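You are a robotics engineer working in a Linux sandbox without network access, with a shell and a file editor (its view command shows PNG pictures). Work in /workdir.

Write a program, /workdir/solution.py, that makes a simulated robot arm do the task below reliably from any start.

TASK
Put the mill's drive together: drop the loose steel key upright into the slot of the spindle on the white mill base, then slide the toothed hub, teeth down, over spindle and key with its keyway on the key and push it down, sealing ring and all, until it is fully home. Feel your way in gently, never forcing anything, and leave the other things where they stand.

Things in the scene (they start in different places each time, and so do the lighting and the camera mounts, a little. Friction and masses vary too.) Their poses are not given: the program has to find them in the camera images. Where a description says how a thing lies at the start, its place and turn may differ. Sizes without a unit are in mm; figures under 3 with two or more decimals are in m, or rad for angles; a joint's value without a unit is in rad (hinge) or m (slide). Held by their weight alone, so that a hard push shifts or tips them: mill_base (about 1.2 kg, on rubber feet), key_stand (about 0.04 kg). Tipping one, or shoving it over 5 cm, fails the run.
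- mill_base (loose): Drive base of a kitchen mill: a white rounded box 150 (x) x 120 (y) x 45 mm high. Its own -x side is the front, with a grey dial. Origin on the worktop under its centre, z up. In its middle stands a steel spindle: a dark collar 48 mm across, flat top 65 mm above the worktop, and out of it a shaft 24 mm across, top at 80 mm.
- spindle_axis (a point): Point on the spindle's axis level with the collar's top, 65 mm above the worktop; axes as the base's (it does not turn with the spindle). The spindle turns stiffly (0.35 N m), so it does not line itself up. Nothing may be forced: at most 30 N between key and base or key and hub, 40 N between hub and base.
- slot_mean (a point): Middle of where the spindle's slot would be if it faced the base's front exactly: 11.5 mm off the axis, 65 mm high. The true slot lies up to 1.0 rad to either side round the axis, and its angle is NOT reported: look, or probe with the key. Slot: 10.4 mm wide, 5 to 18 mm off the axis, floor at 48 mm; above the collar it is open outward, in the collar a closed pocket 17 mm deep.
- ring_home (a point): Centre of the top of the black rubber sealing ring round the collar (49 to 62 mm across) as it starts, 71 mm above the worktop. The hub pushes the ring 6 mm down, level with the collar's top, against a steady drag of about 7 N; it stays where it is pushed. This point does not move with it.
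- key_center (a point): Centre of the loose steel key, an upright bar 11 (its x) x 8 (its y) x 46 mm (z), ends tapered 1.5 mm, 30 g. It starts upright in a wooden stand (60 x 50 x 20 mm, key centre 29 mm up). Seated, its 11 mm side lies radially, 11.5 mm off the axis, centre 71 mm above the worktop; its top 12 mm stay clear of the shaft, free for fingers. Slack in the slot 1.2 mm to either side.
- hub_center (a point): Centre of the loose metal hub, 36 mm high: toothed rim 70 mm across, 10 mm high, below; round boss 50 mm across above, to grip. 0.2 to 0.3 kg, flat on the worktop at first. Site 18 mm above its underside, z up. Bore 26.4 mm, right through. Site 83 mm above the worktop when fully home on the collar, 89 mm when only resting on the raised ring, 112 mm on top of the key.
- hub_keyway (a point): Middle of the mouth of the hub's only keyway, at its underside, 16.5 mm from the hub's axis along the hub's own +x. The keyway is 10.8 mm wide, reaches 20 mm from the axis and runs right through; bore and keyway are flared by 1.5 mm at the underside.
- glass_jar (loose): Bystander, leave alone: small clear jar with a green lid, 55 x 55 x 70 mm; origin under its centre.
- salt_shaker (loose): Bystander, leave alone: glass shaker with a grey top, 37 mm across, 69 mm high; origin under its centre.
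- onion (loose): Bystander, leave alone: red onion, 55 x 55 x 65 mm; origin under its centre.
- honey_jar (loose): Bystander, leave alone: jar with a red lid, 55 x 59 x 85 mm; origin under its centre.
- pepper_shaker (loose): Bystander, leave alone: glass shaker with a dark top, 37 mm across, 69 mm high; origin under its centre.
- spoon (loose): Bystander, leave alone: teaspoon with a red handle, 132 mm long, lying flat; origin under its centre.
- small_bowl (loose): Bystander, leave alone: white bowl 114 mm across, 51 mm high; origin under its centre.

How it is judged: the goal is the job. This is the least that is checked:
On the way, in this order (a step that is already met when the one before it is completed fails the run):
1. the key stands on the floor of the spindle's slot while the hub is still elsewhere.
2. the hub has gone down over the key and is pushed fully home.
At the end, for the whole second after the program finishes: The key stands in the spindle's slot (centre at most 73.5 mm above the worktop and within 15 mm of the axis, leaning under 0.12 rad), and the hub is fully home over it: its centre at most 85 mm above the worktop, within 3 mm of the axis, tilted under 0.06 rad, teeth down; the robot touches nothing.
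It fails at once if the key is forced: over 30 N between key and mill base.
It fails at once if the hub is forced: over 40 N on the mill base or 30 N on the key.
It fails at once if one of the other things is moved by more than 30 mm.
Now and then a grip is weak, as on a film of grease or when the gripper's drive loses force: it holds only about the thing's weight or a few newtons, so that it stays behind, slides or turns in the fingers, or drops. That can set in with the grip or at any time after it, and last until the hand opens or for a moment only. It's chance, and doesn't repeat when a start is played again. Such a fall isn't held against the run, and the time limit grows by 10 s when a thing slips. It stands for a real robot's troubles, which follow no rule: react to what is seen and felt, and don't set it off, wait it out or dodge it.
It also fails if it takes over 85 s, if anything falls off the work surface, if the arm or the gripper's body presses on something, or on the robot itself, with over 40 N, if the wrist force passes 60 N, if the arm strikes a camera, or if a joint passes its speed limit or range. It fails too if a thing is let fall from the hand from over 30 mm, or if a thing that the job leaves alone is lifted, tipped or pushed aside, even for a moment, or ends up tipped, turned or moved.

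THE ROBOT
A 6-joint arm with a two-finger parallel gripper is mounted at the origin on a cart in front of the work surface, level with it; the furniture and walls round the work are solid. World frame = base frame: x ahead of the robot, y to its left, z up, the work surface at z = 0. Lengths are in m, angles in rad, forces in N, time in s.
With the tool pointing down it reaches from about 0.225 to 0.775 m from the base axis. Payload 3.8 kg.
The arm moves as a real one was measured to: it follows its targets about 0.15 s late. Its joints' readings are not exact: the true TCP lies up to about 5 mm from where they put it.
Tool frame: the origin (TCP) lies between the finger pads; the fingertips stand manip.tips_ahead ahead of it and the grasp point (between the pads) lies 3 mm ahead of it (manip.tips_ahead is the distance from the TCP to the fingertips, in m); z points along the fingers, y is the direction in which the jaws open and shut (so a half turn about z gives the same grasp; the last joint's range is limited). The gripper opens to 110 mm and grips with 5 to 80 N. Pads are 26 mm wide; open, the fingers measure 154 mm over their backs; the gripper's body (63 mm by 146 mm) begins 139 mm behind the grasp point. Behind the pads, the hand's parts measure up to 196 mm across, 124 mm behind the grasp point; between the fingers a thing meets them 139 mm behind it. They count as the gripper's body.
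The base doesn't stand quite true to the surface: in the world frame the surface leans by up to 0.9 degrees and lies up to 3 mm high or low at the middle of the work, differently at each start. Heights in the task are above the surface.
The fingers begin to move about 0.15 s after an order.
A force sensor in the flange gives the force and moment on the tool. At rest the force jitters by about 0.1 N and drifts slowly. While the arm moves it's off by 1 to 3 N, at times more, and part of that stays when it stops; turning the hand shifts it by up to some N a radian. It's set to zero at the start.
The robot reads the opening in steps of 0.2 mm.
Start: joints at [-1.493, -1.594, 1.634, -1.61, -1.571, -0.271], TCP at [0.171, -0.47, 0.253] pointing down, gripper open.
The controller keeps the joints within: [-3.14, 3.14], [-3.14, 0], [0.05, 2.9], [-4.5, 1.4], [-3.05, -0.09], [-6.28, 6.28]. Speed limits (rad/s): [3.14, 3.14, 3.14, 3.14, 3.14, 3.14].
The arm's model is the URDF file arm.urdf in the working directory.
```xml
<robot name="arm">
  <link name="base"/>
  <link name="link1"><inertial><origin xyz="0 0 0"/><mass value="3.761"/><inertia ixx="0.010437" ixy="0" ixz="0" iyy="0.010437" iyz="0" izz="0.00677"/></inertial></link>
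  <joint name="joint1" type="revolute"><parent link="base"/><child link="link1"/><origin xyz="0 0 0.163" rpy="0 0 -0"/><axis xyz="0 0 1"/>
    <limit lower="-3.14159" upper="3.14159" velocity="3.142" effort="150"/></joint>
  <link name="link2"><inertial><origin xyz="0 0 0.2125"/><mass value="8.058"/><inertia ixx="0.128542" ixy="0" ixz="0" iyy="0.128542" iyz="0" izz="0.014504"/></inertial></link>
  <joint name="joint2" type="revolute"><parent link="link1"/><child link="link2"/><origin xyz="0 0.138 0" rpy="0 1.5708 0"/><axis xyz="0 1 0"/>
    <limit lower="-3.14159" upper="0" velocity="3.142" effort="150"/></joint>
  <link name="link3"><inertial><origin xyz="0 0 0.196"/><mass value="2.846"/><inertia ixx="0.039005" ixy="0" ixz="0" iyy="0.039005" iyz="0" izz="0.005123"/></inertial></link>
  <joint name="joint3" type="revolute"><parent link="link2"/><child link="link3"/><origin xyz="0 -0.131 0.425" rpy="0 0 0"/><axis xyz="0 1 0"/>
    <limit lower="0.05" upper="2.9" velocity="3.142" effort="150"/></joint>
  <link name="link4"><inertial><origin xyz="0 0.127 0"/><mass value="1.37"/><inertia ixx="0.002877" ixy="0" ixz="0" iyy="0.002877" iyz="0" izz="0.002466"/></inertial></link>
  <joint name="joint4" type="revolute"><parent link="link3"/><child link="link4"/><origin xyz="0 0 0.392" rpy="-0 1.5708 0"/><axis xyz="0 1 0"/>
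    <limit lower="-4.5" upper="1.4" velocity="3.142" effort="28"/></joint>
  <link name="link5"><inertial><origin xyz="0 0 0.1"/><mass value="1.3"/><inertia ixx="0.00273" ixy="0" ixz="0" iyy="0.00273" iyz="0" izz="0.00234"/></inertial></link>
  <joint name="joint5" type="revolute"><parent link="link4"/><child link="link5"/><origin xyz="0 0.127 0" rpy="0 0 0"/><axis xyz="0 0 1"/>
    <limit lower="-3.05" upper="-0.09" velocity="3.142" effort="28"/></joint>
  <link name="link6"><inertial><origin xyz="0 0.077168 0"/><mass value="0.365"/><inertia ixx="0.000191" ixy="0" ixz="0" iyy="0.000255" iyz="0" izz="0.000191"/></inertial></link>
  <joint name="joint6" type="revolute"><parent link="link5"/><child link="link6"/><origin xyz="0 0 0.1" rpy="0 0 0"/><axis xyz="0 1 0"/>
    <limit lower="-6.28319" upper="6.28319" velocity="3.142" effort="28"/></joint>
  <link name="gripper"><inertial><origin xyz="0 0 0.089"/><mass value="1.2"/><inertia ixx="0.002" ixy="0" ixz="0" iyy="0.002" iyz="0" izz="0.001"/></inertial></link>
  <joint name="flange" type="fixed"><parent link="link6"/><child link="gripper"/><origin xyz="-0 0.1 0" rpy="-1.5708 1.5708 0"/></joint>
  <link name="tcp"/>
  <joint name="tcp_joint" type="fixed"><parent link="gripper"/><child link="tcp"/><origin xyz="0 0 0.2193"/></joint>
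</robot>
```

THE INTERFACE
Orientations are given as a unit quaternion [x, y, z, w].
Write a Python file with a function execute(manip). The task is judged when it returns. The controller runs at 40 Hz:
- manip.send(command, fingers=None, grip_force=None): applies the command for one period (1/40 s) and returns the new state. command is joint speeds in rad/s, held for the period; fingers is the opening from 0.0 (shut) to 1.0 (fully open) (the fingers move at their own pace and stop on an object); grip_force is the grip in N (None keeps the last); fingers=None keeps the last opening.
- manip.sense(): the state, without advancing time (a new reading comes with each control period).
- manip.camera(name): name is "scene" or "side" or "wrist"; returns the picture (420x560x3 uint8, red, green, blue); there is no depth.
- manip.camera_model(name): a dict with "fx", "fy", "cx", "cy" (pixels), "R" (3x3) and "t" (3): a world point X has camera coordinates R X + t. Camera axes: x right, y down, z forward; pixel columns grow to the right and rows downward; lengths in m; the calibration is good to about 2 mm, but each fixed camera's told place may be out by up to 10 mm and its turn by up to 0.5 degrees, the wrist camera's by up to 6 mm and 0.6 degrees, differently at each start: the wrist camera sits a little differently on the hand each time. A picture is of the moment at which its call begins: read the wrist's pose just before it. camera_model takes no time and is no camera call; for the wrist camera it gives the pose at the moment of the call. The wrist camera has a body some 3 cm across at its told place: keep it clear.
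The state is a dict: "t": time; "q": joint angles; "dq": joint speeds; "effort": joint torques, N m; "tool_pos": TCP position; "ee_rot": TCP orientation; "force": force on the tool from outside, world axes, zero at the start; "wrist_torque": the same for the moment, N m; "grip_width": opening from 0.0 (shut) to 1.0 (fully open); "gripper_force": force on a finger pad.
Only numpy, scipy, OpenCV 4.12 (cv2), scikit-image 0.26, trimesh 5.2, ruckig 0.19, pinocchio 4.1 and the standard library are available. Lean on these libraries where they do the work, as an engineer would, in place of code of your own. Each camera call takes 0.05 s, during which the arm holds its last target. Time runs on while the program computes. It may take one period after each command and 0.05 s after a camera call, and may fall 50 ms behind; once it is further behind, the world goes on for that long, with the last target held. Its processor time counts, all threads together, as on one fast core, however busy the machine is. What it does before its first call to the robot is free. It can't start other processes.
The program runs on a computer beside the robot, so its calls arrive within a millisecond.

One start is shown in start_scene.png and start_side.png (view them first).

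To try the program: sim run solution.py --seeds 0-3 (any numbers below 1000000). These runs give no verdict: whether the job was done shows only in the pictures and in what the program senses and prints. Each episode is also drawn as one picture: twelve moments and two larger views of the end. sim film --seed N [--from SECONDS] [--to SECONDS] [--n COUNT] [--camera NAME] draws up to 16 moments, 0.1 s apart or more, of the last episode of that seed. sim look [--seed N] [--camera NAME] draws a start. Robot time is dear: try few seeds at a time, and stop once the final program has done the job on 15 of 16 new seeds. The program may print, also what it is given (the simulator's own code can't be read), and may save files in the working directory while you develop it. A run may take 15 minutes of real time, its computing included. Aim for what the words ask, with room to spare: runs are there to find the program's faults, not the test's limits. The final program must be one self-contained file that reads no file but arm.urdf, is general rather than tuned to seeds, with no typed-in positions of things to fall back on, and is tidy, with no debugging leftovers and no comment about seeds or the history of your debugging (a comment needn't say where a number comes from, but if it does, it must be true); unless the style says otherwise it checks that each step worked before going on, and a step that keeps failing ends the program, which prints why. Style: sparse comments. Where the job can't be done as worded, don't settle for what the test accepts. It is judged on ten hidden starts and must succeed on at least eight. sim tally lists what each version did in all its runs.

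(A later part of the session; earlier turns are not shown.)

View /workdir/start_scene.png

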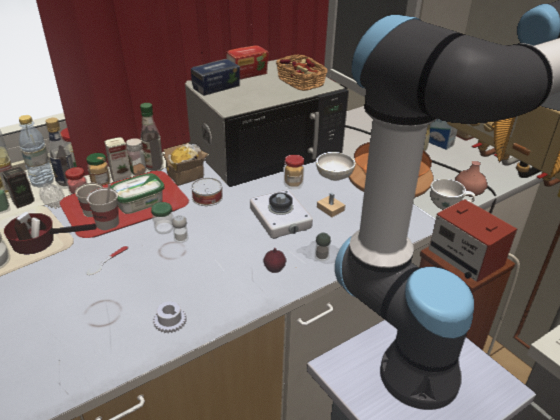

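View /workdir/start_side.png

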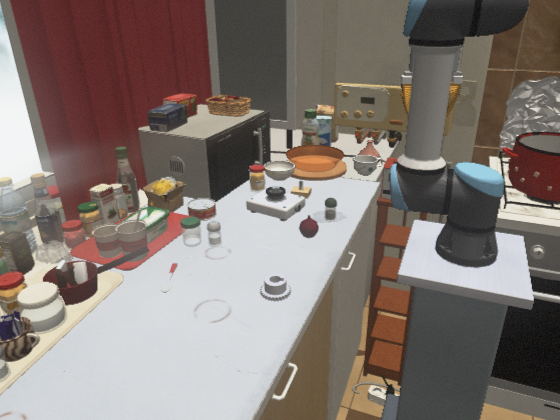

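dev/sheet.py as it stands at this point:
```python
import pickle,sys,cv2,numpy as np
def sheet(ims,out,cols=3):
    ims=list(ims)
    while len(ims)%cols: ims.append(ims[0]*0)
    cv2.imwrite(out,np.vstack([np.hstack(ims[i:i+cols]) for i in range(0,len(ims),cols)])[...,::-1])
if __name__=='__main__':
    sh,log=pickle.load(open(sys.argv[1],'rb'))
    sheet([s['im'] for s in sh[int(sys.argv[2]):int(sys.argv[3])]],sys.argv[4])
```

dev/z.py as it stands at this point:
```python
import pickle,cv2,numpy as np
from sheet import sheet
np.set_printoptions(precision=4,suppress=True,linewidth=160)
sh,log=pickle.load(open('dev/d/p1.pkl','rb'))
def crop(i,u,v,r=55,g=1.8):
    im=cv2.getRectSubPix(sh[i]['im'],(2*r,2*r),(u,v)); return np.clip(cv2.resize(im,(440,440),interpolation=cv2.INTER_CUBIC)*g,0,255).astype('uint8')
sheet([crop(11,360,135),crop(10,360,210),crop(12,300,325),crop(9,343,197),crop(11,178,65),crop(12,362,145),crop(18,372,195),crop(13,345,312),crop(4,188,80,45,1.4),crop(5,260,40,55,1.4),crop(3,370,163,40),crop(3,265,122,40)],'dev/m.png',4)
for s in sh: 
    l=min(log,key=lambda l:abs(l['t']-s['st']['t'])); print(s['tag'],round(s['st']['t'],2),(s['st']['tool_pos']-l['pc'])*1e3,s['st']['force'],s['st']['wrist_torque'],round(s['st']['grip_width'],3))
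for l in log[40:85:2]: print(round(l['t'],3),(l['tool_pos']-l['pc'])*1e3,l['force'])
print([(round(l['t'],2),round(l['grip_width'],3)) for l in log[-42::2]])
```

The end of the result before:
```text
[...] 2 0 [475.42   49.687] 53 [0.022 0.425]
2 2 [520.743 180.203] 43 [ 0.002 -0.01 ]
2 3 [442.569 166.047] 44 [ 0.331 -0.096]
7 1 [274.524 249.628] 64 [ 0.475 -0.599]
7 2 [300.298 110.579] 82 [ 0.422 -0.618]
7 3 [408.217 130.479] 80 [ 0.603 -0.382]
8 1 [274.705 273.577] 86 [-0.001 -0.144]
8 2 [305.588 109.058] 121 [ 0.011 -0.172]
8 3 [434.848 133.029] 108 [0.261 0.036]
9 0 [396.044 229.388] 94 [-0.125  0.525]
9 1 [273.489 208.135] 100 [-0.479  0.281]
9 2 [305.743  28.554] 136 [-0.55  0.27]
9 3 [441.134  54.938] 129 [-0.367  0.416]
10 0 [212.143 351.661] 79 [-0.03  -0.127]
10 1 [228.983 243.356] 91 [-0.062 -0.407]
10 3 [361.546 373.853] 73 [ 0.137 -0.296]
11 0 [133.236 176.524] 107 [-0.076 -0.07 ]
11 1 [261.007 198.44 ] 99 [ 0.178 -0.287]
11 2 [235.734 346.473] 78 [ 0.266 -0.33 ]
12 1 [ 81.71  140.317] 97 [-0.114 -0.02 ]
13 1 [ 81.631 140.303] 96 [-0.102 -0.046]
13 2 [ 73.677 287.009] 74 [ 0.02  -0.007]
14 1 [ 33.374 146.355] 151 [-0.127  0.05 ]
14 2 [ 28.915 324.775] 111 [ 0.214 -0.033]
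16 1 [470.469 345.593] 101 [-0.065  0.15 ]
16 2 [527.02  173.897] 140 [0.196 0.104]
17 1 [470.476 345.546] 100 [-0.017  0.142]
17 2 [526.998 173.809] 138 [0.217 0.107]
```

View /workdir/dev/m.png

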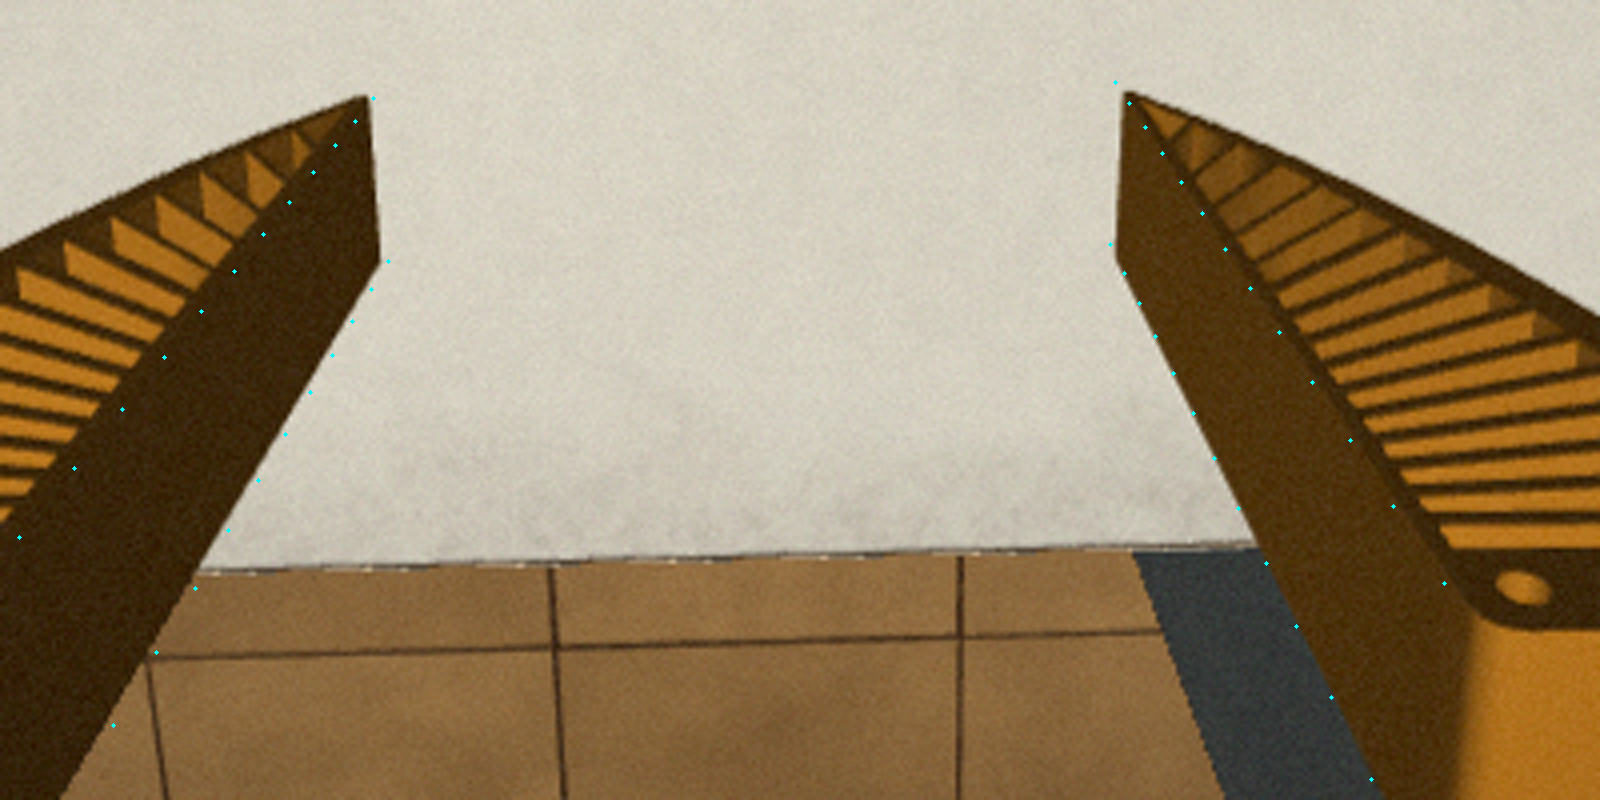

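```bash
cd /workdir; sed -n '1,/^print(len(obs))/p' dev/ba.py > dev/ba2.py; cat >> dev/ba2.py <<'E'
import pinocchio as pin
M=pin.buildModelFromUrdf('arm.urdf');D=M.createData();F=M.getFrameId('tcp')
def fk(q):
    pin.framesForwardKinematics(M,D,q); return dict(Rt=D.oMf[F].rotation.copy(),pt=D.oMf[F].translation.copy())
print([ (fk(s['st']['q'])['pt']-s['pt']).round(6)*1e3 for s in W[:4]])
for name,pri in (('6',[3,3,.01,6,6,6,.001,.001,.001,.001]),('f',[3,3,.01,6,6,6,30,.001,.001,.001]),('fk',[3,3,.01,6,6,6,30,100,.001,.001]),('fkc',[3,3,.01,6,6,6,30,100,5,5])):
    def res(z):
        X=X0+z[10:22].reshape(4,3)*1e-3
        V=[fk(s['st']['q']+z[22:]*1e-3) for s in W]
        return np.r_[np.concatenate([proj(V[i],X[j:j+1],z)[0]-p for i,j,p,_ in obs])/.1,z[:10]/pri,z[22:]/8]
    r=least_squares(res,np.zeros(28)); X=X0+r.x[10:22].reshape(4,3)*1e-3
    print(name,r.x[:10],r.x[22:],'rms',np.sqrt(np.mean(r.fun[:-16]**2))*.1,np.linalg.norm(X-np.roll(X,1,0),axis=1)*1e3,X[:,2]*1e3)
    print(proj(W[0],np.array([[-.013,.055,.022],[.013,.055,.022],[-.013,-.055,.022],[.013,-.055,.022]]),r.x,True).ravel())
for (i,j,p,a),e in zip(obs,r.fun[:-16].reshape(-1,2)*.1): print(i,j,p,a,e)
E
python3 dev/ba2.py
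```

```text
[array([ -80.45,   -9.25, -198.72]), array([ -80.45,   -9.22, -198.72]), array([ -80.45,   -9.23, -198.7 ]), array([ -80.46,   -9.23, -198.72]), array([ -80.47,   -9.25, -198.72]), array([ -80.46,   -9.24, -198.72])]
34
[array([-0.   ,  0.001, -0.002]), array([-0.001,  0.001, -0.002]), array([-0.001,  0.001, -0.002]), array([-0.001,  0.   , -0.002])]
6 [-4.083  3.404  0.     8.508 -2.668  7.241 -0.     0.    -0.    -0.   ] [ 0.007  0.558  3.716  3.564  1.426 10.657] rms 0.04840756936871236 [120.002  89.971 119.967  89.969] [49.048 48.3   48.481 49.224]
[172.605 242.984 175.713 284.024 359.524 241.288 357.666 282.243]
f [-4.084  3.416  0.     8.555 -2.546  7.244 -0.599  0.    -0.    -0.   ] [-0.002  0.471  3.641  3.547  1.464 10.657] rms 0.04723255009577976 [120.012  89.979 119.98   89.974] [49.294 48.52  48.689 49.464]
[172.672 242.924 175.779 283.938 359.477 241.225 357.619 282.154]
fk [-4.081  3.416  0.     8.547 -2.568  7.245 -0.65   0.974 -0.    -0.   ] [-0.002  1.072  3.759  3.449  1.417 10.659] rms 0.046365040036883846 [119.991  89.978 119.965  89.958] [48.912 48.159 48.385 49.169]
[172.67  242.927 175.775 283.944 359.479 241.228 357.623 282.159]
fkc [-4.133  3.568  0.     8.407 -2.725  7.197 -0.725  1.091 -0.274 -0.131] [-0.001  0.654  3.758  3.57   1.622 10.483] rms 0.042359871550960236 [119.993  89.973 119.979  89.959] [49.142 48.372 48.555 49.39 ]
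[172.719 242.929 175.811 283.939 359.504 241.246 357.64  282.172]
0 1 [73.771 56.397] 56 [ 0.085 -0.033]
0 2 [ 68.378 172.102] 45 [0.003 0.017]
1 0 [231.364  54.633] 55 [-0.079 -0.061]
1 1 [318.187  71.212] 53 [-0.031  0.046]
1 2 [296.219 184.971] 42 [ 0.095 -0.035]
1 3 [215.138 170.7  ] 44 [-0.005  0.075]
2 0 [475.42   49.687] 53 [-0.021 -0.009]
2 2 [520.743 180.203] 43 [ 0.022 -0.001]
2 3 [442.569 166.047] 44 [0.011 0.027]
7 1 [274.524 249.628] 64 [ 0.026 -0.075]
7 2 [300.298 110.579] 82 [-0.027 -0.044]
7 3 [408.217 130.479] 80 [-0.005  0.027]
8 1 [274.705 273.577] 86 [0.003 0.057]
8 2 [305.588 109.058] 121 [0.059 0.04 ]
8 3 [434.848 133.029] 108 [0.111 0.036]
9 0 [396.044 229.388] 94 [-0.061 -0.03 ]
9 1 [273.489 208.135] 100 [-0.011 -0.021]
9 2 [305.743  28.554] 136 [0.004 0.043]
9 3 [441.134  54.938] 129 [-0.062 -0.005]
10 0 [212.143 351.661] 79 [-0.062  0.006]
10 1 [228.983 243.356] 91 [-0.023  0.001]
10 3 [361.546 373.853] 73 [-0.015 -0.051]
11 0 [133.236 176.524] 107 [0.013 0.082]
11 1 [261.007 198.44 ] 99 [0.014 0.086]
11 2 [235.734 346.473] 78 [ 0.026 -0.035]
12 1 [ 81.71  140.317] 97 [-0.039 -0.001]
13 1 [ 81.631 140.303] 96 [-0.028 -0.028]
13 2 [ 73.677 287.009] 74 [-0.062  0.021]
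14 1 [ 33.374 146.355] 151 [ 0.008 -0.052]
14 2 [ 28.915 324.775] 111 [ 0.033 -0.013]
16 1 [470.469 345.593] 101 [-0.032  0.008]
16 2 [527.02  173.897] 140 [ 0.007 -0.04 ]
17 1 [470.476 345.546] 100 [ 0.016 -0.   ]
17 2 [526.998 173.809] 138 [ 0.028 -0.036]
```

```bash
cd /workdir; cat > solution.py <<'E'
"""Assemble the mill's drive: key into the spindle's slot, then the hub over both.

The wrist camera, the joint readings and the worktop's lean are first calibrated on the
mill base's four screws and on the fingers. From then on all poses are in the worktop's
frame: a thing's pose is (x, y, z, yaw, roll, pitch), the hand's is (x, y, z, yaw, pitch)
of the point midway between the fingertips.
"""
import cv2
import numpy as np
import pinocchio as pin
from ruckig import InputParameter, Ruckig, Synchronization, Trajectory
from scipy.optimize import least_squares

cv2.setNumThreads(1)

DT = 1 / 40
MM = 1e-3
FULL_OPENING = 0.110
PAD_HALF = 0.013

SCREWS = np.array([[60, 45, 45.5], [-60, 45, 45.5], [-60, -45, 45.5], [60, -45, 45.5]]) * MM
SHAFT_TOP, RING_TOP, COLLAR_TOP, SLOT_FLOOR = 0.080, 0.071, 0.065, 0.048
SLOT_RADIUS = 0.0115
KEY_LENGTH, KEY_TOP_IN_STAND, STAND_TOP = 0.046, 0.052, 0.020
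HUB_HEIGHT, RIM_HEIGHT, HUB_TEETH = 0.036, 0.010, 30

SURVEY = [(0.47, y, 0.30) for y in (-0.22, 0.0, 0.22)]
MAP_X, MAP_Y, MAP_STEP = (0.27, 0.72), (-0.50, 0.52), 1.25 * MM


class Failure(Exception):
    """A step that cannot be completed."""


def wrap(angle, period=2 * np.pi):
    return (angle + period / 2) % period - period / 2


def heading(angle):
    return np.array([np.cos(angle), np.sin(angle), 0.0])


def placement(pose):
    x, y, z, yaw, roll, pitch = pose
    return pin.SE3(pin.rpy.rpyToMatrix(roll, pitch, yaw), np.array([x, y, z]))


def hand_placement(pose):
    x, y, z, yaw, pitch = pose
    return placement((x, y, z, yaw, np.pi, pitch))


def transform(frame, points):
    return points @ frame.rotation.T + frame.translation


class Rig:
    """Arm and wrist camera model with their calibration."""

    # camera shift and turn, joint offsets, worktop roll, pitch and height
    SIGMA = np.r_[[4 * MM] * 3, [0.008] * 3, 1e-5, [0.005] * 4, 0.015, 0.012, 0.012, 5 * MM]

    def __init__(self, manip):
        self.model = pin.buildModelFromUrdf("arm.urdf")
        self.data = self.model.createData()
        self.tcp = self.model.getFrameId("tcp")
        self.tips = pin.SE3(np.eye(3), np.array([0, 0, manip.tips_ahead]))
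        self.set_calibration(np.zeros(len(self.SIGMA)))
        q, cam = np.array(manip.sense()["q"]), manip.camera_model("wrist")
        self.told_mount = (pin.SE3(np.array(cam["R"]), np.array(cam["t"])) * self.hand(q)).inverse()
        self.focal = np.array([cam["fx"], cam["fy"]])
        self.centre = np.array([cam["cx"], cam["cy"]])

    def set_calibration(self, c):
        self.calibration = c
        self.mount_error = pin.SE3(pin.exp3(c[3:6]), c[:3])
        self.offsets = c[6:12]
        self.worktop = pin.SE3(pin.exp3(np.r_[c[12:14], 0]), np.array([0, 0, c[14] + 0.5 * c[13]]))

    def mount(self):
        return self.told_mount * self.mount_error

    def hand(self, q):
        pin.framesForwardKinematics(self.model, self.data, q + self.offsets)
        return self.worktop * self.data.oMf[self.tcp] * self.tips

    def joints(self, goal, q):
        for _ in range(20):
            error = pin.log6(self.tips * self.hand(q).actInv(goal) * self.tips.inverse()).vector
            if error @ error < 1e-12:
                break
            jacobian = pin.computeFrameJacobian(self.model, self.data, q + self.offsets, self.tcp, pin.LOCAL)
            q = q + np.linalg.solve(jacobian, error)
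        return q

    def pixels(self, camera, points):
        local = transform(camera.inverse(), points)
        return local[:, :2] / local[:, 2:] * self.focal + self.centre


class View:
    """One wrist picture and where it was taken from."""

    def __init__(self, rig, state, picture):
        self.rig = rig
        self.q = np.array(state["q"])
        self.opening = state["grip_width"] * FULL_OPENING
        self.rgb = picture.astype(np.float32)
        self.grey = cv2.cvtColor(self.rgb, cv2.COLOR_RGB2GRAY)
        self.warmth = self.rgb[..., 0] - self.rgb[..., 2]
        self.clear = self._beside_fingers()

    def _beside_fingers(self):
        mask = np.ones(self.grey.shape, np.uint8)
        back = [(1, 2), (-20, 14), (-50, 26), (-80, 38), (-130, 48)]
        for side in (-1, 1):
            corners = np.array([(x, side * (self.opening / MM / 2 + y), z)
                                for z, thick in back for y in (-1, thick) for x in (-15, 15)]) * MM
            spots = self.rig.pixels(self.rig.mount(), corners)
            cv2.fillConvexPoly(mask, cv2.convexHull(spots.round().astype(np.int32)), 0)
        mask[:3], mask[-3:], mask[:, :3], mask[:, -3:] = 0, 0, 0, 0
        return mask

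    def hand(self):
        return self.rig.hand(self.q)

    def camera(self):
        return self.hand() * self.rig.mount()

    def project(self, points):
        return self.rig.pixels(self.camera(), points)

    def sees(self, points):
        return sample(self.clear, self.project(points)[None])[0] > 0

    def plan(self, image, centre, height, size, step):
        """The image laid onto a level plane, columns along x and rows along y."""
        shape = np.round(np.broadcast_to(size, 2) / step).astype(int) | 1
        corners = np.float32([[0, 0], [1, 0], [1, 1], [0, 1]]) * np.float32(shape - 1)
        world = np.c_[np.asarray(centre)[:2] + (corners - (shape - 1) / 2) * step, np.full(4, height)]
        homography = cv2.getPerspectiveTransform(corners, np.float32(self.project(world)))
        return cv2.warpPerspective(image, homography, tuple(shape), flags=cv2.INTER_LINEAR | cv2.WARP_INVERSE_MAP)


def sample(image, spots):
    return cv2.remap(image, spots.astype(np.float32), None, cv2.INTER_LINEAR)


def grid(radius, step):
    n = int(round(radius / step))
    x, y = np.meshgrid(*[np.arange(-n, n + 1) * step] * 2)
    return np.hypot(x, y), np.arctan2(y, x)


# An outline is an array of rows (point, direction across the edge from bright to dark).

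def arc(radius, z, start=0.0, outward=1):
    angles = np.linspace(start, 2 * np.pi - start, 48, endpoint=start > 0)
    rays = np.c_[np.cos(angles), np.sin(angles), np.zeros(48)]
    return np.c_[rays * radius + [0, 0, z], outward * rays]


def segment(a, b, across, count=8):
    return np.c_[np.linspace(a, b, count), np.tile(across, (count, 1))]


def rectangle(half_x, half_y, z, count):
    x, y = 0.8 * half_x, 0.8 * half_y
    return np.vstack([segment((s * half_x, -y, z), (s * half_x, y, z), (s, 0, 0), count) for s in (-1, 1)] +
                     [segment((-x, s * half_y, z), (x, s * half_y, z), (0, s, 0), count) for s in (-1, 1)])


def find_edges(rig, camera, image, outline, reach, contrast):
    """Where the image falls off most steeply across the outline: spots, normals, found."""
    spots = rig.pixels(camera, outline[:, :3])
    axis = np.cross(outline[:, 3:], [0, 0, 1]) + np.outer(0 * spots[:, 0], [0, 0, 1])
    along = rig.pixels(camera, outline[:, :3] + MM * axis) - spots
    normals = along[:, ::-1] * [1, -1] / np.linalg.norm(along, axis=1, keepdims=True)
    across = rig.pixels(camera, outline[:, :3] + MM * outline[:, 3:]) - spots
    normals *= np.sign((normals * across).sum(1))[:, None]
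    steps = np.arange(-reach - 1.5, reach + 1.6, 0.5)
    profile = sample(image, spots[:, None] + normals[:, None] * steps[:, None])
    fall = profile[:, :-4] + profile[:, 1:-3] - profile[:, 3:-1] - profile[:, 4:]
    peak = fall[:, 1:-1].argmax(1) + 1
    before, top, after = (fall[np.arange(len(peak)), peak + k] for k in (-1, 0, 1))
    found = (top > 2 * contrast) & (top >= before) & (top >= after)
    shift = steps[peak + 2] + 0.25 * (after - before) / np.maximum(2 * top - before - after, 1e-6)
    return spots + normals * shift[:, None], normals, found
E
cat > dev/geo.py <<'E'
import sys; sys.path.insert(0,'.')
exec(open('dev/ba2.py').read().split("for name,pri")[0])
pri=[3,3,.01,6,6,6,.001,.001,.001,.001]
def res(z):
    X=X0+z[10:22].reshape(4,3)*1e-3
    V=[fk(s['st']['q']+z[22:]*1e-3) for s in W]
    return np.r_[np.concatenate([proj(V[i],X[j:j+1],z)[0]-p for i,j,p,_ in obs])/.1,z[:10]/pri,z[22:]/8]
z=least_squares(res,np.zeros(28)).x; X=X0+z[10:22].reshape(4,3)*1e-3
V=[fk(s['st']['q']+z[22:]*1e-3) for s in W]
from solution import sample
C=X.mean(0); ex=(X[0]+X[1]-X[2]-X[3]);ex/=np.linalg.norm(ex); ey=(X[0]+X[3]-X[1]-X[2]); ey/=np.linalg.norm(ey); ez=np.cross(ex,ey); print(C,ex,ey,ez)
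B=np.c_[ex,ey,ez]
def circ(views,C,B,r0,z0,sign,ang,reach=2):
    x=np.array([0,0,z0,r0])
    for it in range(4):
        O=[]
        for i in views:
            P=lambda x,dr=0:(np.c_[x[0]+(x[3]+dr)*np.cos(ang),x[1]+(x[3]+dr)*np.sin(ang),0*ang+x[2]]*1e-3)@B.T+C
            p=proj(V[i],P(x),z); n=proj(V[i],P(x,1),z)-p; n/=np.linalg.norm(n,axis=1,keepdims=True)
            s=np.arange(-reach-1,reach+1.01,.25); pr=sample(W[i]['im'].astype('f').mean(2),p[:,None]+n[:,None]*s[:,None]); d=sign*(pr[:,:-4]-pr[:,4:]); w=np.clip(d-.5*d.max(1,keepdims=True),0,None)+1e-9
            O.append((i,p+n*((w*s[2:-2]).sum(1)/w.sum(1))[:,None],n,d.max(1)>12))
        r=least_squares(lambda x:np.concatenate([((proj(V[i],P(x),z)-e)*n).sum(1)[ok] for i,e,n,ok in O]),x,loss='cauchy',f_scale=.2); x=r.x
    return x,np.median(abs(r.fun))
print('shaft',circ([1,7,8,9,10],C,B,12,34,1,np.linspace(-2.4,2.4,50)))
print('ring',circ([1,7,9,10],C,B,31,25,-1,np.linspace(-3.1,3.1,50)))
H=bp(W[2],185,80,.04)
for _ in range(2):
    o=circ([2,3,6],H,np.eye(3),13.2,0,-1,np.linspace(-2.3,2.3,50),6); H=H+o[0][:3]*1e-3*[1,1,0]
print('bore',H,circ([2,3],H,np.eye(3),13.2,0,-1,np.linspace(-2.3,2.3,50),3))
print('boss',circ([2,3],H,np.eye(3),24.5,0,1,np.linspace(-3.1,3.1,50),3))
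a=np.arange(256)*2*np.pi/256
for r in (30,31,32,33,34,35,36):
    p=proj(V[2],H+np.c_[r*np.cos(a),r*np.sin(a),0*a-26]*1e-3,z); f=abs(np.fft.rfft(sample(W[2]['im'].astype('f').mean(2),p[None])[0]))/128; print(r,f[10:].argmax()+10,f[10:].max())
for i in (4,13,17,18): 
    g=W[i]['im'].astype('f').mean(2)[255:275].mean(0); d=np.diff(g); print(W[i]['st']['grip_width'],d.argmax(),d.argmin())
print(sorted(set(round(l['grip_width'],6) for l in log))[:5])
E
python3 dev/geo.py
```

```text
[array([ -80.45,   -9.25, -198.72]), array([ -80.45,   -9.22, -198.72]), array([ -80.45,   -9.23, -198.7 ]), array([ -80.46,   -9.23, -198.72]), array([ -80.47,   -9.25, -198.72]), array([ -80.46,   -9.24, -198.72])]
34
[array([-0.   ,  0.001, -0.002]), array([-0.001,  0.001, -0.002]), array([-0.001,  0.001, -0.002]), array([-0.001,  0.   , -0.002])]
[0.495 0.006 0.049] [ 0.981 -0.193 -0.001] [0.193 0.981 0.008] [-0.    -0.008  1.   ]
shaft (array([-0.024,  0.179, 34.844, 11.605]), np.float64(0.0939125497244018))
ring (array([ 0.018, -0.144, 24.637, 31.287]), np.float64(0.2748463037394098))
bore [0.54  0.338 0.04 ] (array([ 0.   , -0.   ,  2.21 , 13.203]), np.float64(0.08574303816957844))
boss (array([-0.154,  0.162,  0.2  , 24.13 ]), np.float64(0.2591286238959514))
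30 27 2.9545012
31 28 13.378453
32 28 24.340258
33 28 20.846928
34 29 19.91236
35 29 14.803262
36 29 3.6150546
1.0005067873303168 173 359
0.2993484162895928 238 293
0.004018099547511312 268 512
Traceback (most recent call last):
  File "/workdir/dev/geo.py", line 35, in <module>
    g=W[i]['im'].astype('f').mean(2)[255:275].mean(0); d=np.diff(g); print(W[i]['st']['grip_width'],d.argmax(),d.argmin())
      ~^^^
IndexError: list index out of range
```

```bash
cd /workdir; python3 - <<'E'
s=open('solution.py').read()
s=s[:s.index("# An outline is an array")]
s+='''# An outline is an array of triples: a point on an edge, a neighbour along the edge and
# a neighbour on the edge's dark side.

def outline(points, along, across):
    return np.stack([points, points + MM * np.asarray(along), points + MM * np.asarray(across)], axis=1)


def arc(radius, z, gap=0.0, outward=1):
    angles = np.linspace(gap, 2 * np.pi - gap, 48, endpoint=gap > 0)
    rays = np.c_[np.cos(angles), np.sin(angles), np.zeros(48)]
    return outline(rays * radius + [0, 0, z], np.cross([0, 0, 1], rays), outward * rays)


def segment(a, b, across, count=8):
    along = np.subtract(b, a)
    return outline(np.linspace(a, b, count), along / np.linalg.norm(along), across)


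def rectangle(half_x, half_y, z, count):
    x, y = 0.75 * half_x, 0.75 * half_y
    return np.vstack([segment((s * half_x, -y, z), (s * half_x, y, z), (s, 0, 0), count) for s in (-1, 1)] +
                     [segment((-x, s * half_y, z), (x, s * half_y, z), (0, s, 0), count) for s in (-1, 1)])


def finger_edges(opening):
    parts = []
    for s in (-1, 1):
        y = s * opening / 2
        parts += [segment((-0.009, y, 0), (0.010, y, 0), (0, s, 0), 12),
                  segment((PAD_HALF, y, -0.005), (PAD_HALF, y, -0.040), (-1, 0, 0), 12)]
    return np.vstack(parts)


STAND_EDGES = rectangle(0.030, 0.025, STAND_TOP, 14)
KEY_EDGES = rectangle(0.0047, 0.0032, 0.0, 5)
SHAFT_EDGES = arc(0.0117, SHAFT_TOP, gap=0.65)
HUB_EDGES = np.vstack([arc(0.0132, HUB_HEIGHT, gap=0.55, outward=-1), arc(0.0242, HUB_HEIGHT),
                       segment((0.020, -0.004, HUB_HEIGHT), (0.020, 0.004, HUB_HEIGHT), (-1, 0, 0))] +
                      [segment((0.0135, s * 0.0054, HUB_HEIGHT), (0.0185, s * 0.0054, HUB_HEIGHT), (0, -s, 0))
                       for s in (-1, 1)])


def find_edges(spots, image, reach, contrast):
    """Where the image falls off most steeply across a projected outline."""
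    spot, along, across = spots[:, 0], spots[:, 1] - spots[:, 0], spots[:, 2] - spots[:, 0]
    normals = along[:, ::-1] * [1, -1] / np.linalg.norm(along, axis=1, keepdims=True)
    normals *= np.sign((normals * across).sum(1))[:, None]
    steps = np.arange(-reach - 1.5, reach + 1.6, 0.5)
    profile = sample(image, spot[:, None] + normals[:, None] * steps[:, None])
    fall = profile[:, :-4] + profile[:, 1:-3] - profile[:, 3:-1] - profile[:, 4:]
    peak = fall[:, 1:-1].argmax(1) + 1
    before, top, after = (fall[np.arange(len(peak)), peak + k] for k in (-1, 0, 1))
    found = (top > 2 * contrast) & (top >= before) & (top >= after)
    shift = steps[peak + 2] + 0.25 * (after - before) / np.maximum(2 * top - before - after, 1e-6)
    return spot + normals * shift[:, None], normals, found


def fit_pose(views, edges, pose, sigma, reaches=(5, 2.5, 1.5), channel="grey"):
    """Fits an outline to the pictures; returns the pose and the share of it that matches."""
    start, sigma = np.array(pose, float), np.array(sigma, float)
    free = np.flatnonzero(sigma)
    cameras = [view.camera() for view in views]
    rig = views[0].rig

    def pose_of(u):
        result = start.copy()
        result[free] += u * sigma[free]
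        return result

    def misfit(u):
        points = transform(placement(pose_of(u)), edges[:, 0])
        return np.concatenate([((rig.pixels(camera, points[ok]) - spots) * normals).sum(1)
                               for camera, ok, spots, normals in matches])

    u = np.zeros(len(free))
    for reach in reaches:
        placed = transform(placement(pose_of(u)), edges)
        matches, visible = [], 0
        for view, camera in zip(views, cameras):
            spots, normals, ok = find_edges(rig.pixels(camera, placed), getattr(view, channel), reach, 7)
            seen = view.sees(placed[:, 0])
            ok &= seen
            visible += seen.sum()
            matches.append((camera, ok, spots[ok], normals[ok]))
        u = least_squares(lambda u: np.r_[misfit(u), 0.3 * u], u, loss="cauchy", f_scale=0.25 * reach,
                          max_nfev=12, xtol=1e-3).x
    return pose_of(u), (np.abs(misfit(u)) < 0.8).sum() / max(visible, len(edges) / 2)


def survey_peaks(views, height, score, margin, count=1):
    """The best places by score(view, plan), as (score, point, view), best first."""
    peaks = []
    for view in views:
        centre = view.hand().translation
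        def plan(image):
            return view.plan(image, centre, height, SURVEY_AREA, SURVEY_STEP)
        clear = cv2.distanceTransform(plan(view.clear), cv2.DIST_L2, 3) * SURVEY_STEP > margin
        scores = score(view, plan) * clear
        for _ in range(count):
            _, best, _, spot = cv2.minMaxLoc(scores)
            xy = centre[:2] + (np.array(spot) - (np.array(scores.shape[::-1]) - 1) / 2) * SURVEY_STEP
            peaks.append((best, np.r_[xy, 0.0], view))
            cv2.circle(scores, spot, 25, 0, -1)
    return sorted(peaks, key=lambda peak: -peak[0])


def correlate(image, template):
    pad = len(template) // 2
    image = cv2.copyMakeBorder(image, pad, pad, pad, pad, cv2.BORDER_REPLICATE)
    return cv2.matchTemplate(image, template.astype(np.float32), cv2.TM_CCOEFF_NORMED)


def spot_base(views):
    radius, _ = grid(0.040, SURVEY_STEP)
    template = (radius < 0.012) + 0.2 * (radius < 0.024) + 1.2 * (radius > 0.032)
    score, centre, view = survey_peaks(views, RING_TOP, lambda v, plan: correlate(plan(v.grey), template), 0.030)[0]
    if score < 0.6:
        raise Failure("the mill base is not in sight")
    yaws = np.arange(0, np.pi, 0.02)
    screws = np.array([transform(placement((*centre, yaw, 0, 0)), SCREWS) for yaw in yaws])
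    dots = cv2.blur(dark_dots(view.grey), (7, 7))
    return np.r_[centre, yaws[np.sqrt(sample(dots, view.project(screws))).sum(1).argmax()], 0, 0]


def dark_dots(grey):
    return cv2.morphologyEx(grey, cv2.MORPH_BLACKHAT, np.ones((17, 17), np.uint8))


def find_screws(view, base):
    """(screw number, pixel) of each screw head that shows as a clean round dot."""
    found = []
    screws = transform(placement(base), SCREWS)
    for number, (screw, spot) in enumerate(zip(screws, view.project(screws))):
        half = 24
        corner = spot.round().astype(int) - half
        patch = dark_dots(cv2.getRectSubPix(view.grey, (2 * half + 1,) * 2, (corner + half).astype(float)))
        rim = view.project(screw + arc(0.0045, 0)[:, 0])
        area = cv2.contourArea(rim.astype(np.float32))
        depth = np.percentile(patch, 99)
        _, labels, stats, centres = cv2.connectedComponentsWithStats(np.uint8(patch > max(0.5 * depth, 20)))
        for label in np.argsort(np.linalg.norm(centres - half, axis=1)):
            x, y, w, h, size = stats[label]
            inside = min(x, y) > 1 and max(x + w, y + h) < 2 * half
            if inside and 0.6 < size / area < 1.5 and size > 0.62 * w * h and abs(w - h) < 0.35 * w:
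                weight = cv2.dilate(np.uint8(labels == label), np.ones((3, 3))) * np.clip(patch / depth - 0.25, 0, 0.5)
                moments = cv2.moments(weight)
                pixel = corner + np.array([moments["m10"], moments["m01"]]) / moments["m00"]
                if sample(view.clear, (rim - spot + pixel)[None]).all():
                    found.append((number, pixel))
                break
    return found


def calibrate(rig, views, base):
    """Adjusts the rig and the base's pose to the screws and fingers seen in the views."""
    count = len(Rig.SIGMA)
    screws = [(view, find_screws(view, base)) for view in views]
    screws = [(view, *map(np.array, zip(*found))) for view, found in screws if found]
    if sum(len(numbers) for _, numbers, _ in screws) < 10:
        raise Failure("too few of the base's screws were seen to calibrate")

    def apply(u):
        rig.set_calibration(u[:count] * Rig.SIGMA)
        return base + np.r_[u[-3:-1] * 0.01, 0, u[-1] * 0.05, 0, 0]

    def misfit(u):
        heads = transform(placement(apply(u)), SCREWS)
        mount = rig.mount()
        return np.concatenate(
            [(view.project(heads[numbers]) - pixels).ravel() / 0.08 for view, numbers, pixels in screws] +
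            [(((rig.pixels(mount, points) - spots) * normals).sum(1) + 0.5 * u[count]) / 0.6
             for points, spots, normals in fingers] + [u])

    u, fingers = np.zeros(count + 4), []
    u = least_squares(misfit, u, loss="soft_l1", f_scale=3, max_nfev=25, xtol=1e-3).x
    for reach in (6, 2):
        apply(u)
        fingers = []
        for view in views:
            edges = finger_edges(view.opening)
            spots, normals, ok = find_edges(rig.pixels(rig.mount(), edges), view.rgb[..., 2].copy(), reach, 15)
            fingers.append((edges[ok, 0], spots[ok], normals[ok]))
        u = least_squares(misfit, u, loss="cauchy", f_scale=3, max_nfev=15, xtol=1e-3).x
    error = np.median(np.abs(misfit(u)[:2 * sum(len(numbers) for _, numbers, _ in screws)])) * 0.08
    print("cal", error, u.round(2), [len(n) for _, n, _ in screws], [len(f[0]) for f in fingers])
    if error > 0.3:
        raise Failure("the calibration does not fit the pictures")
    return apply(u)


def around(view, image, centre, z, radii, count=360):
    """The image on circles about a vertical axis, one row per radius."""
    angles = np.arange(count) * 2 * np.pi / count
    rays = np.c_[np.cos(angles), np.sin(angles), np.zeros(count)]
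    return sample(image, view.project(np.multiply.outer(radii, rays) + [centre[0], centre[1], z]))


def notch_angle(profile, half_width):
    """Direction of the middle of the one bump in a profile taken round a circle."""
    angles = np.arange(len(profile)) * 2 * np.pi / len(profile)
    window = np.abs(wrap(angles[:, None] - angles)) < half_width
    rough = angles[(window @ profile).argmax()]
    offsets = wrap(angles - rough)
    weight = np.clip(profile - np.median(profile), 0, None) * (np.abs(offsets) < 1.8 * half_width)
    return rough + weight @ offsets / max(weight.sum(), 1e-9)


def find_slot(views, base):
    """The spindle's pose, its yaw pointing at the slot."""
    darkness = 0
    for view in views:
        rings = around(view, view.grey, base, SHAFT_TOP, np.linspace(0.0065, 0.0100, 6))
        darkness = darkness + np.clip(0.85 - rings / np.median(rings), 0, 0.3).mean(0)
    return np.r_[base[:3], notch_angle(darkness, 0.45), 0, 0]


def woodiness(view):
    r, g, b = cv2.split(cv2.blur(view.rgb, (3, 3)) + 1)
    return np.float32((b < 0.62 * r) & (b > 0.22 * r) & (g > 0.52 * r) & (g < 0.85 * r))


def spot_stand(views):
    radius, _ = grid(0.048, SURVEY_STEP)
    template = np.clip((0.036 - radius) / 0.010, 0, 1) * (radius > 0.007)
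    guesses = []
    for _, centre, view in survey_peaks(views, STAND_TOP, lambda v, plan: correlate(plan(woodiness(v)), template),
                                        0.015, count=2):
        yaws = np.arange(0, np.pi, 0.1)
        placed = np.array([transform(placement((*centre, yaw, 0, 0)), STAND_EDGES[:, 0]) for yaw in yaws])
        inner = placed + 0.12 * (centre - placed) * [1, 1, 0]
        drop = sample(view.warmth, view.project(inner)) - sample(view.warmth, view.project(2 * placed - inner))
        pose = (*centre, yaws[drop.sum(1).argmax()], 0, 0)
        guesses.append(fit_pose([view], STAND_EDGES, pose, (0.01, 0.01, 0, 0.3, 0, 0), channel="warmth"))
        if guesses[-1][1] > 0.85:
            break
    pose, match = max(guesses, key=lambda guess: guess[1])
    print("stand", [round(g[1], 2) for g in guesses])
    if match < 0.6:
        raise Failure("the key's stand is not in sight")
    return pose


def spot_hub(views, base_height=0.0):
    radius, angle = grid(0.037, SURVEY_STEP)
    band = np.exp(-((radius - 0.0328) / 0.0018) ** 2)
    kernels = [np.float32(band * wave(HUB_TEETH * angle) / band.sum()) for wave in (np.cos, np.sin)]

    def teeth(view, plan):
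        image = np.log(plan(view.grey) + 20)
        return cv2.blur(np.hypot(*[cv2.filter2D(image, -1, kernel) for kernel in kernels]), (3, 3))

    guesses = []
    for score, centre, view in survey_peaks(views, RIM_HEIGHT, teeth, 0.020, count=3):
        guesses.append(fit_hub([view], np.r_[centre, 0, 0, 0], (0.005, 0.005, 0, 0.3, 0, 0)))
        print("hub", round(score, 3), centre.round(3), guesses[-1][1])
        if guesses[-1][1] > 0.7:
            break
    pose, match = max(guesses, key=lambda guess: guess[1])
    if match < 0.4:
        raise Failure("the hub is not in sight")
    return pose


def fit_hub(views, pose, sigma):
    """Centres on bore and boss, finds the keyway, then fits the whole top face."""
    pose, _ = fit_pose(views, HUB_EDGES[:96], pose, np.multiply(sigma, [1, 1, 1, 0, 0, 0]), reaches=(4, 2))
    unlike = 0
    for view in views:
        rings = around(view, view.grey, pose, pose[2] + HUB_HEIGHT, np.linspace(0.0148, 0.0188, 6))
        unlike = unlike + np.clip(np.abs(rings / (np.median(rings) + 1) - 1) - 0.05, 0, 0.15).mean(0)
    pose[3] = notch_angle(unlike, 0.33)
    return fit_pose(views, HUB_EDGES, pose, sigma, reaches=(4, 2, 1.5))
'''
s=s.replace('''MAP_X, MAP_Y, MAP_STEP = (0.27, 0.72), (-0.50, 0.52), 1.25 * MM''','SURVEY_AREA, SURVEY_STEP = (0.46, 0.66), 1.25 * MM')
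s=s.replace('''        return local[:, :2] / local[:, 2:] *''','''        return local[..., :2] / local[..., 2:] *''').replace("45.5]","45.2]")
open('solution.py','w').write(s)
E
cat > dev/off.py <<'E'
import sys,pickle,time; sys.path.insert(0,'.'); sys.path.insert(0,'dev')
from solution import *
from sheet import sheet
np.set_printoptions(precision=4,suppress=True,linewidth=170)
class Fake:
    tips_ahead=.022
    def __init__(s,sh): s.sh=sh
    def sense(s): return s.sh['st']
    def camera_model(s,n): return s.sh['cam']
def load(f):
    sh,log=pickle.load(open(f,'rb'))[:2]; W=[s for s in sh if s['name']=='wrist']; rig=Rig(Fake(W[0]))
    return rig,[View(rig,s['st'],s['im']) for s in W],W,log
def draw(view,centre,parts,r=60,size=480,g=None):
    c=view.project(np.array([centre]))[0].round(); k=size/(2*r)
    im=cv2.resize(cv2.getRectSubPix(view.rgb.astype('uint8'),(2*r,2*r),tuple(c)),(size,size),interpolation=cv2.INTER_CUBIC).astype('f'); im=np.clip(im*(g or 235/np.percentile(im,99)),0,255).astype('uint8')
    for e,pose in parts:
        for p in view.project(transform(placement(pose),e[:,0] if e.ndim==3 else e)): cv2.circle(im,tuple(((p-c+r)*k).round().astype(int).tolist()),1,(0,255,0),-1)
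    return im
E
cat > dev/t1.py <<'E'
from off import *
rig,V,W,log=load('dev/d/p1.pkl')
t=time.process_time()
def T(n): global t; print(n,round(time.process_time()-t,3)); t=time.process_time()
base=spot_base(V[:3]); print(base); T('base')
base=calibrate(rig,V[:3]+[V[i] for i in (7,9,10,13,16)],base); print(base,rig.calibration); T('cal')
sp=find_slot([V[i] for i in (7,9,10)],base); print(sp,[find_slot([V[i]],base)[3] for i in (1,7,8,9,10)]); T('slot')
st=spot_stand(V[:3]); print(st); T('stand')
st,m=fit_pose([V[9],V[10]],STAND_EDGES,st,(.005,.005,.002,.1,0,0),channel='warmth'); print(st,m)
k,m=fit_pose([V[9],V[10]],KEY_EDGES,st+[0,0,.052,0,0,0],(.002,.002,.002,.03,0,0),reaches=(2,1.5)); print(k,m);T('fit')
hub=spot_hub(V[:3]); print(hub); T('hub')
for r in (31,32,33,34):
    f=abs(np.fft.rfft(around(V[2],V[2].grey,hub,.01,[r*MM])[0]))/180; print(f[26:33])
sheet([draw(V[9],sp[:3]+[0,0,.08],[(SHAFT_EDGES,sp),(np.array([[r*MM,0,.08] for r in range(18)]),sp)]),draw(V[9],st[:3],[(STAND_EDGES,st),(KEY_EDGES,k)]),draw(V[2],hub[:3],[(HUB_EDGES,hub)],40),draw(V[3],hub[:3],[(HUB_EDGES,hub)])],'dev/m.png',2)
E
python3 dev/t1.py
```

View /workdir/dev/m.png

```text
[0.4938 0.0049 0.     2.96   0.     0.    ]
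base 0.063
cal 0.03212770524931585 [-0.93 -1.11  0.23  0.34  0.92  0.61 -0.    0.28  0.64  0.72  0.27  1.01 -0.73  0.   -0.25 -0.16  0.17  0.12 -0.25] [2, 4, 3, 3, 4, 3, 2, 2] [28, 45, 41, 48, 48, 48, 48, 48]
[0.4955 0.0061 0.     2.9474 0.     0.    ] [-0.0037 -0.0044  0.0009  0.0027  0.0074  0.0049 -0.      0.0014  0.0032  0.0036  0.0014  0.0151 -0.0087  0.     -0.0013]
cal 0.2
[0.4955 0.0061 0.     2.9967 0.     0.    ] [np.float64(3.0270518169116007), np.float64(3.010666383818706), np.float64(3.011895217179548), np.float64(2.995851757852258), np.float64(2.9829186114471304)]
slot 0.023
stand [np.float64(1.0)]
[ 0.4454 -0.1162  0.      0.5317  0.      0.    ]
stand 0.079
[ 0.4455 -0.1162  0.0004  0.5347  0.      0.    ] 1.0
[ 0.4455 -0.1162  0.0505  0.5673  0.      0.    ] 1.0
fit 0.022
hub 0.029 [ 0.492 -0.075  0.   ] 0.016666666666666666
hub 0.024 [0.542 0.337 0.   ] 0.9333333333333333
[0.5399 0.3385 0.     2.7525 0.     0.    ]
hub 0.17
[ 1.4823  6.414  14.3741  3.0154  1.4612  0.5855  1.0966]
[ 0.8939 14.0327 31.2245  3.703   2.7799  1.0576  0.4876]
[ 2.2066 14.8912 28.6605  4.6561  5.1654  1.2636  0.5739]
[ 4.9813 11.2914 14.0305 11.5439  7.2661  1.6048  0.5653]
```

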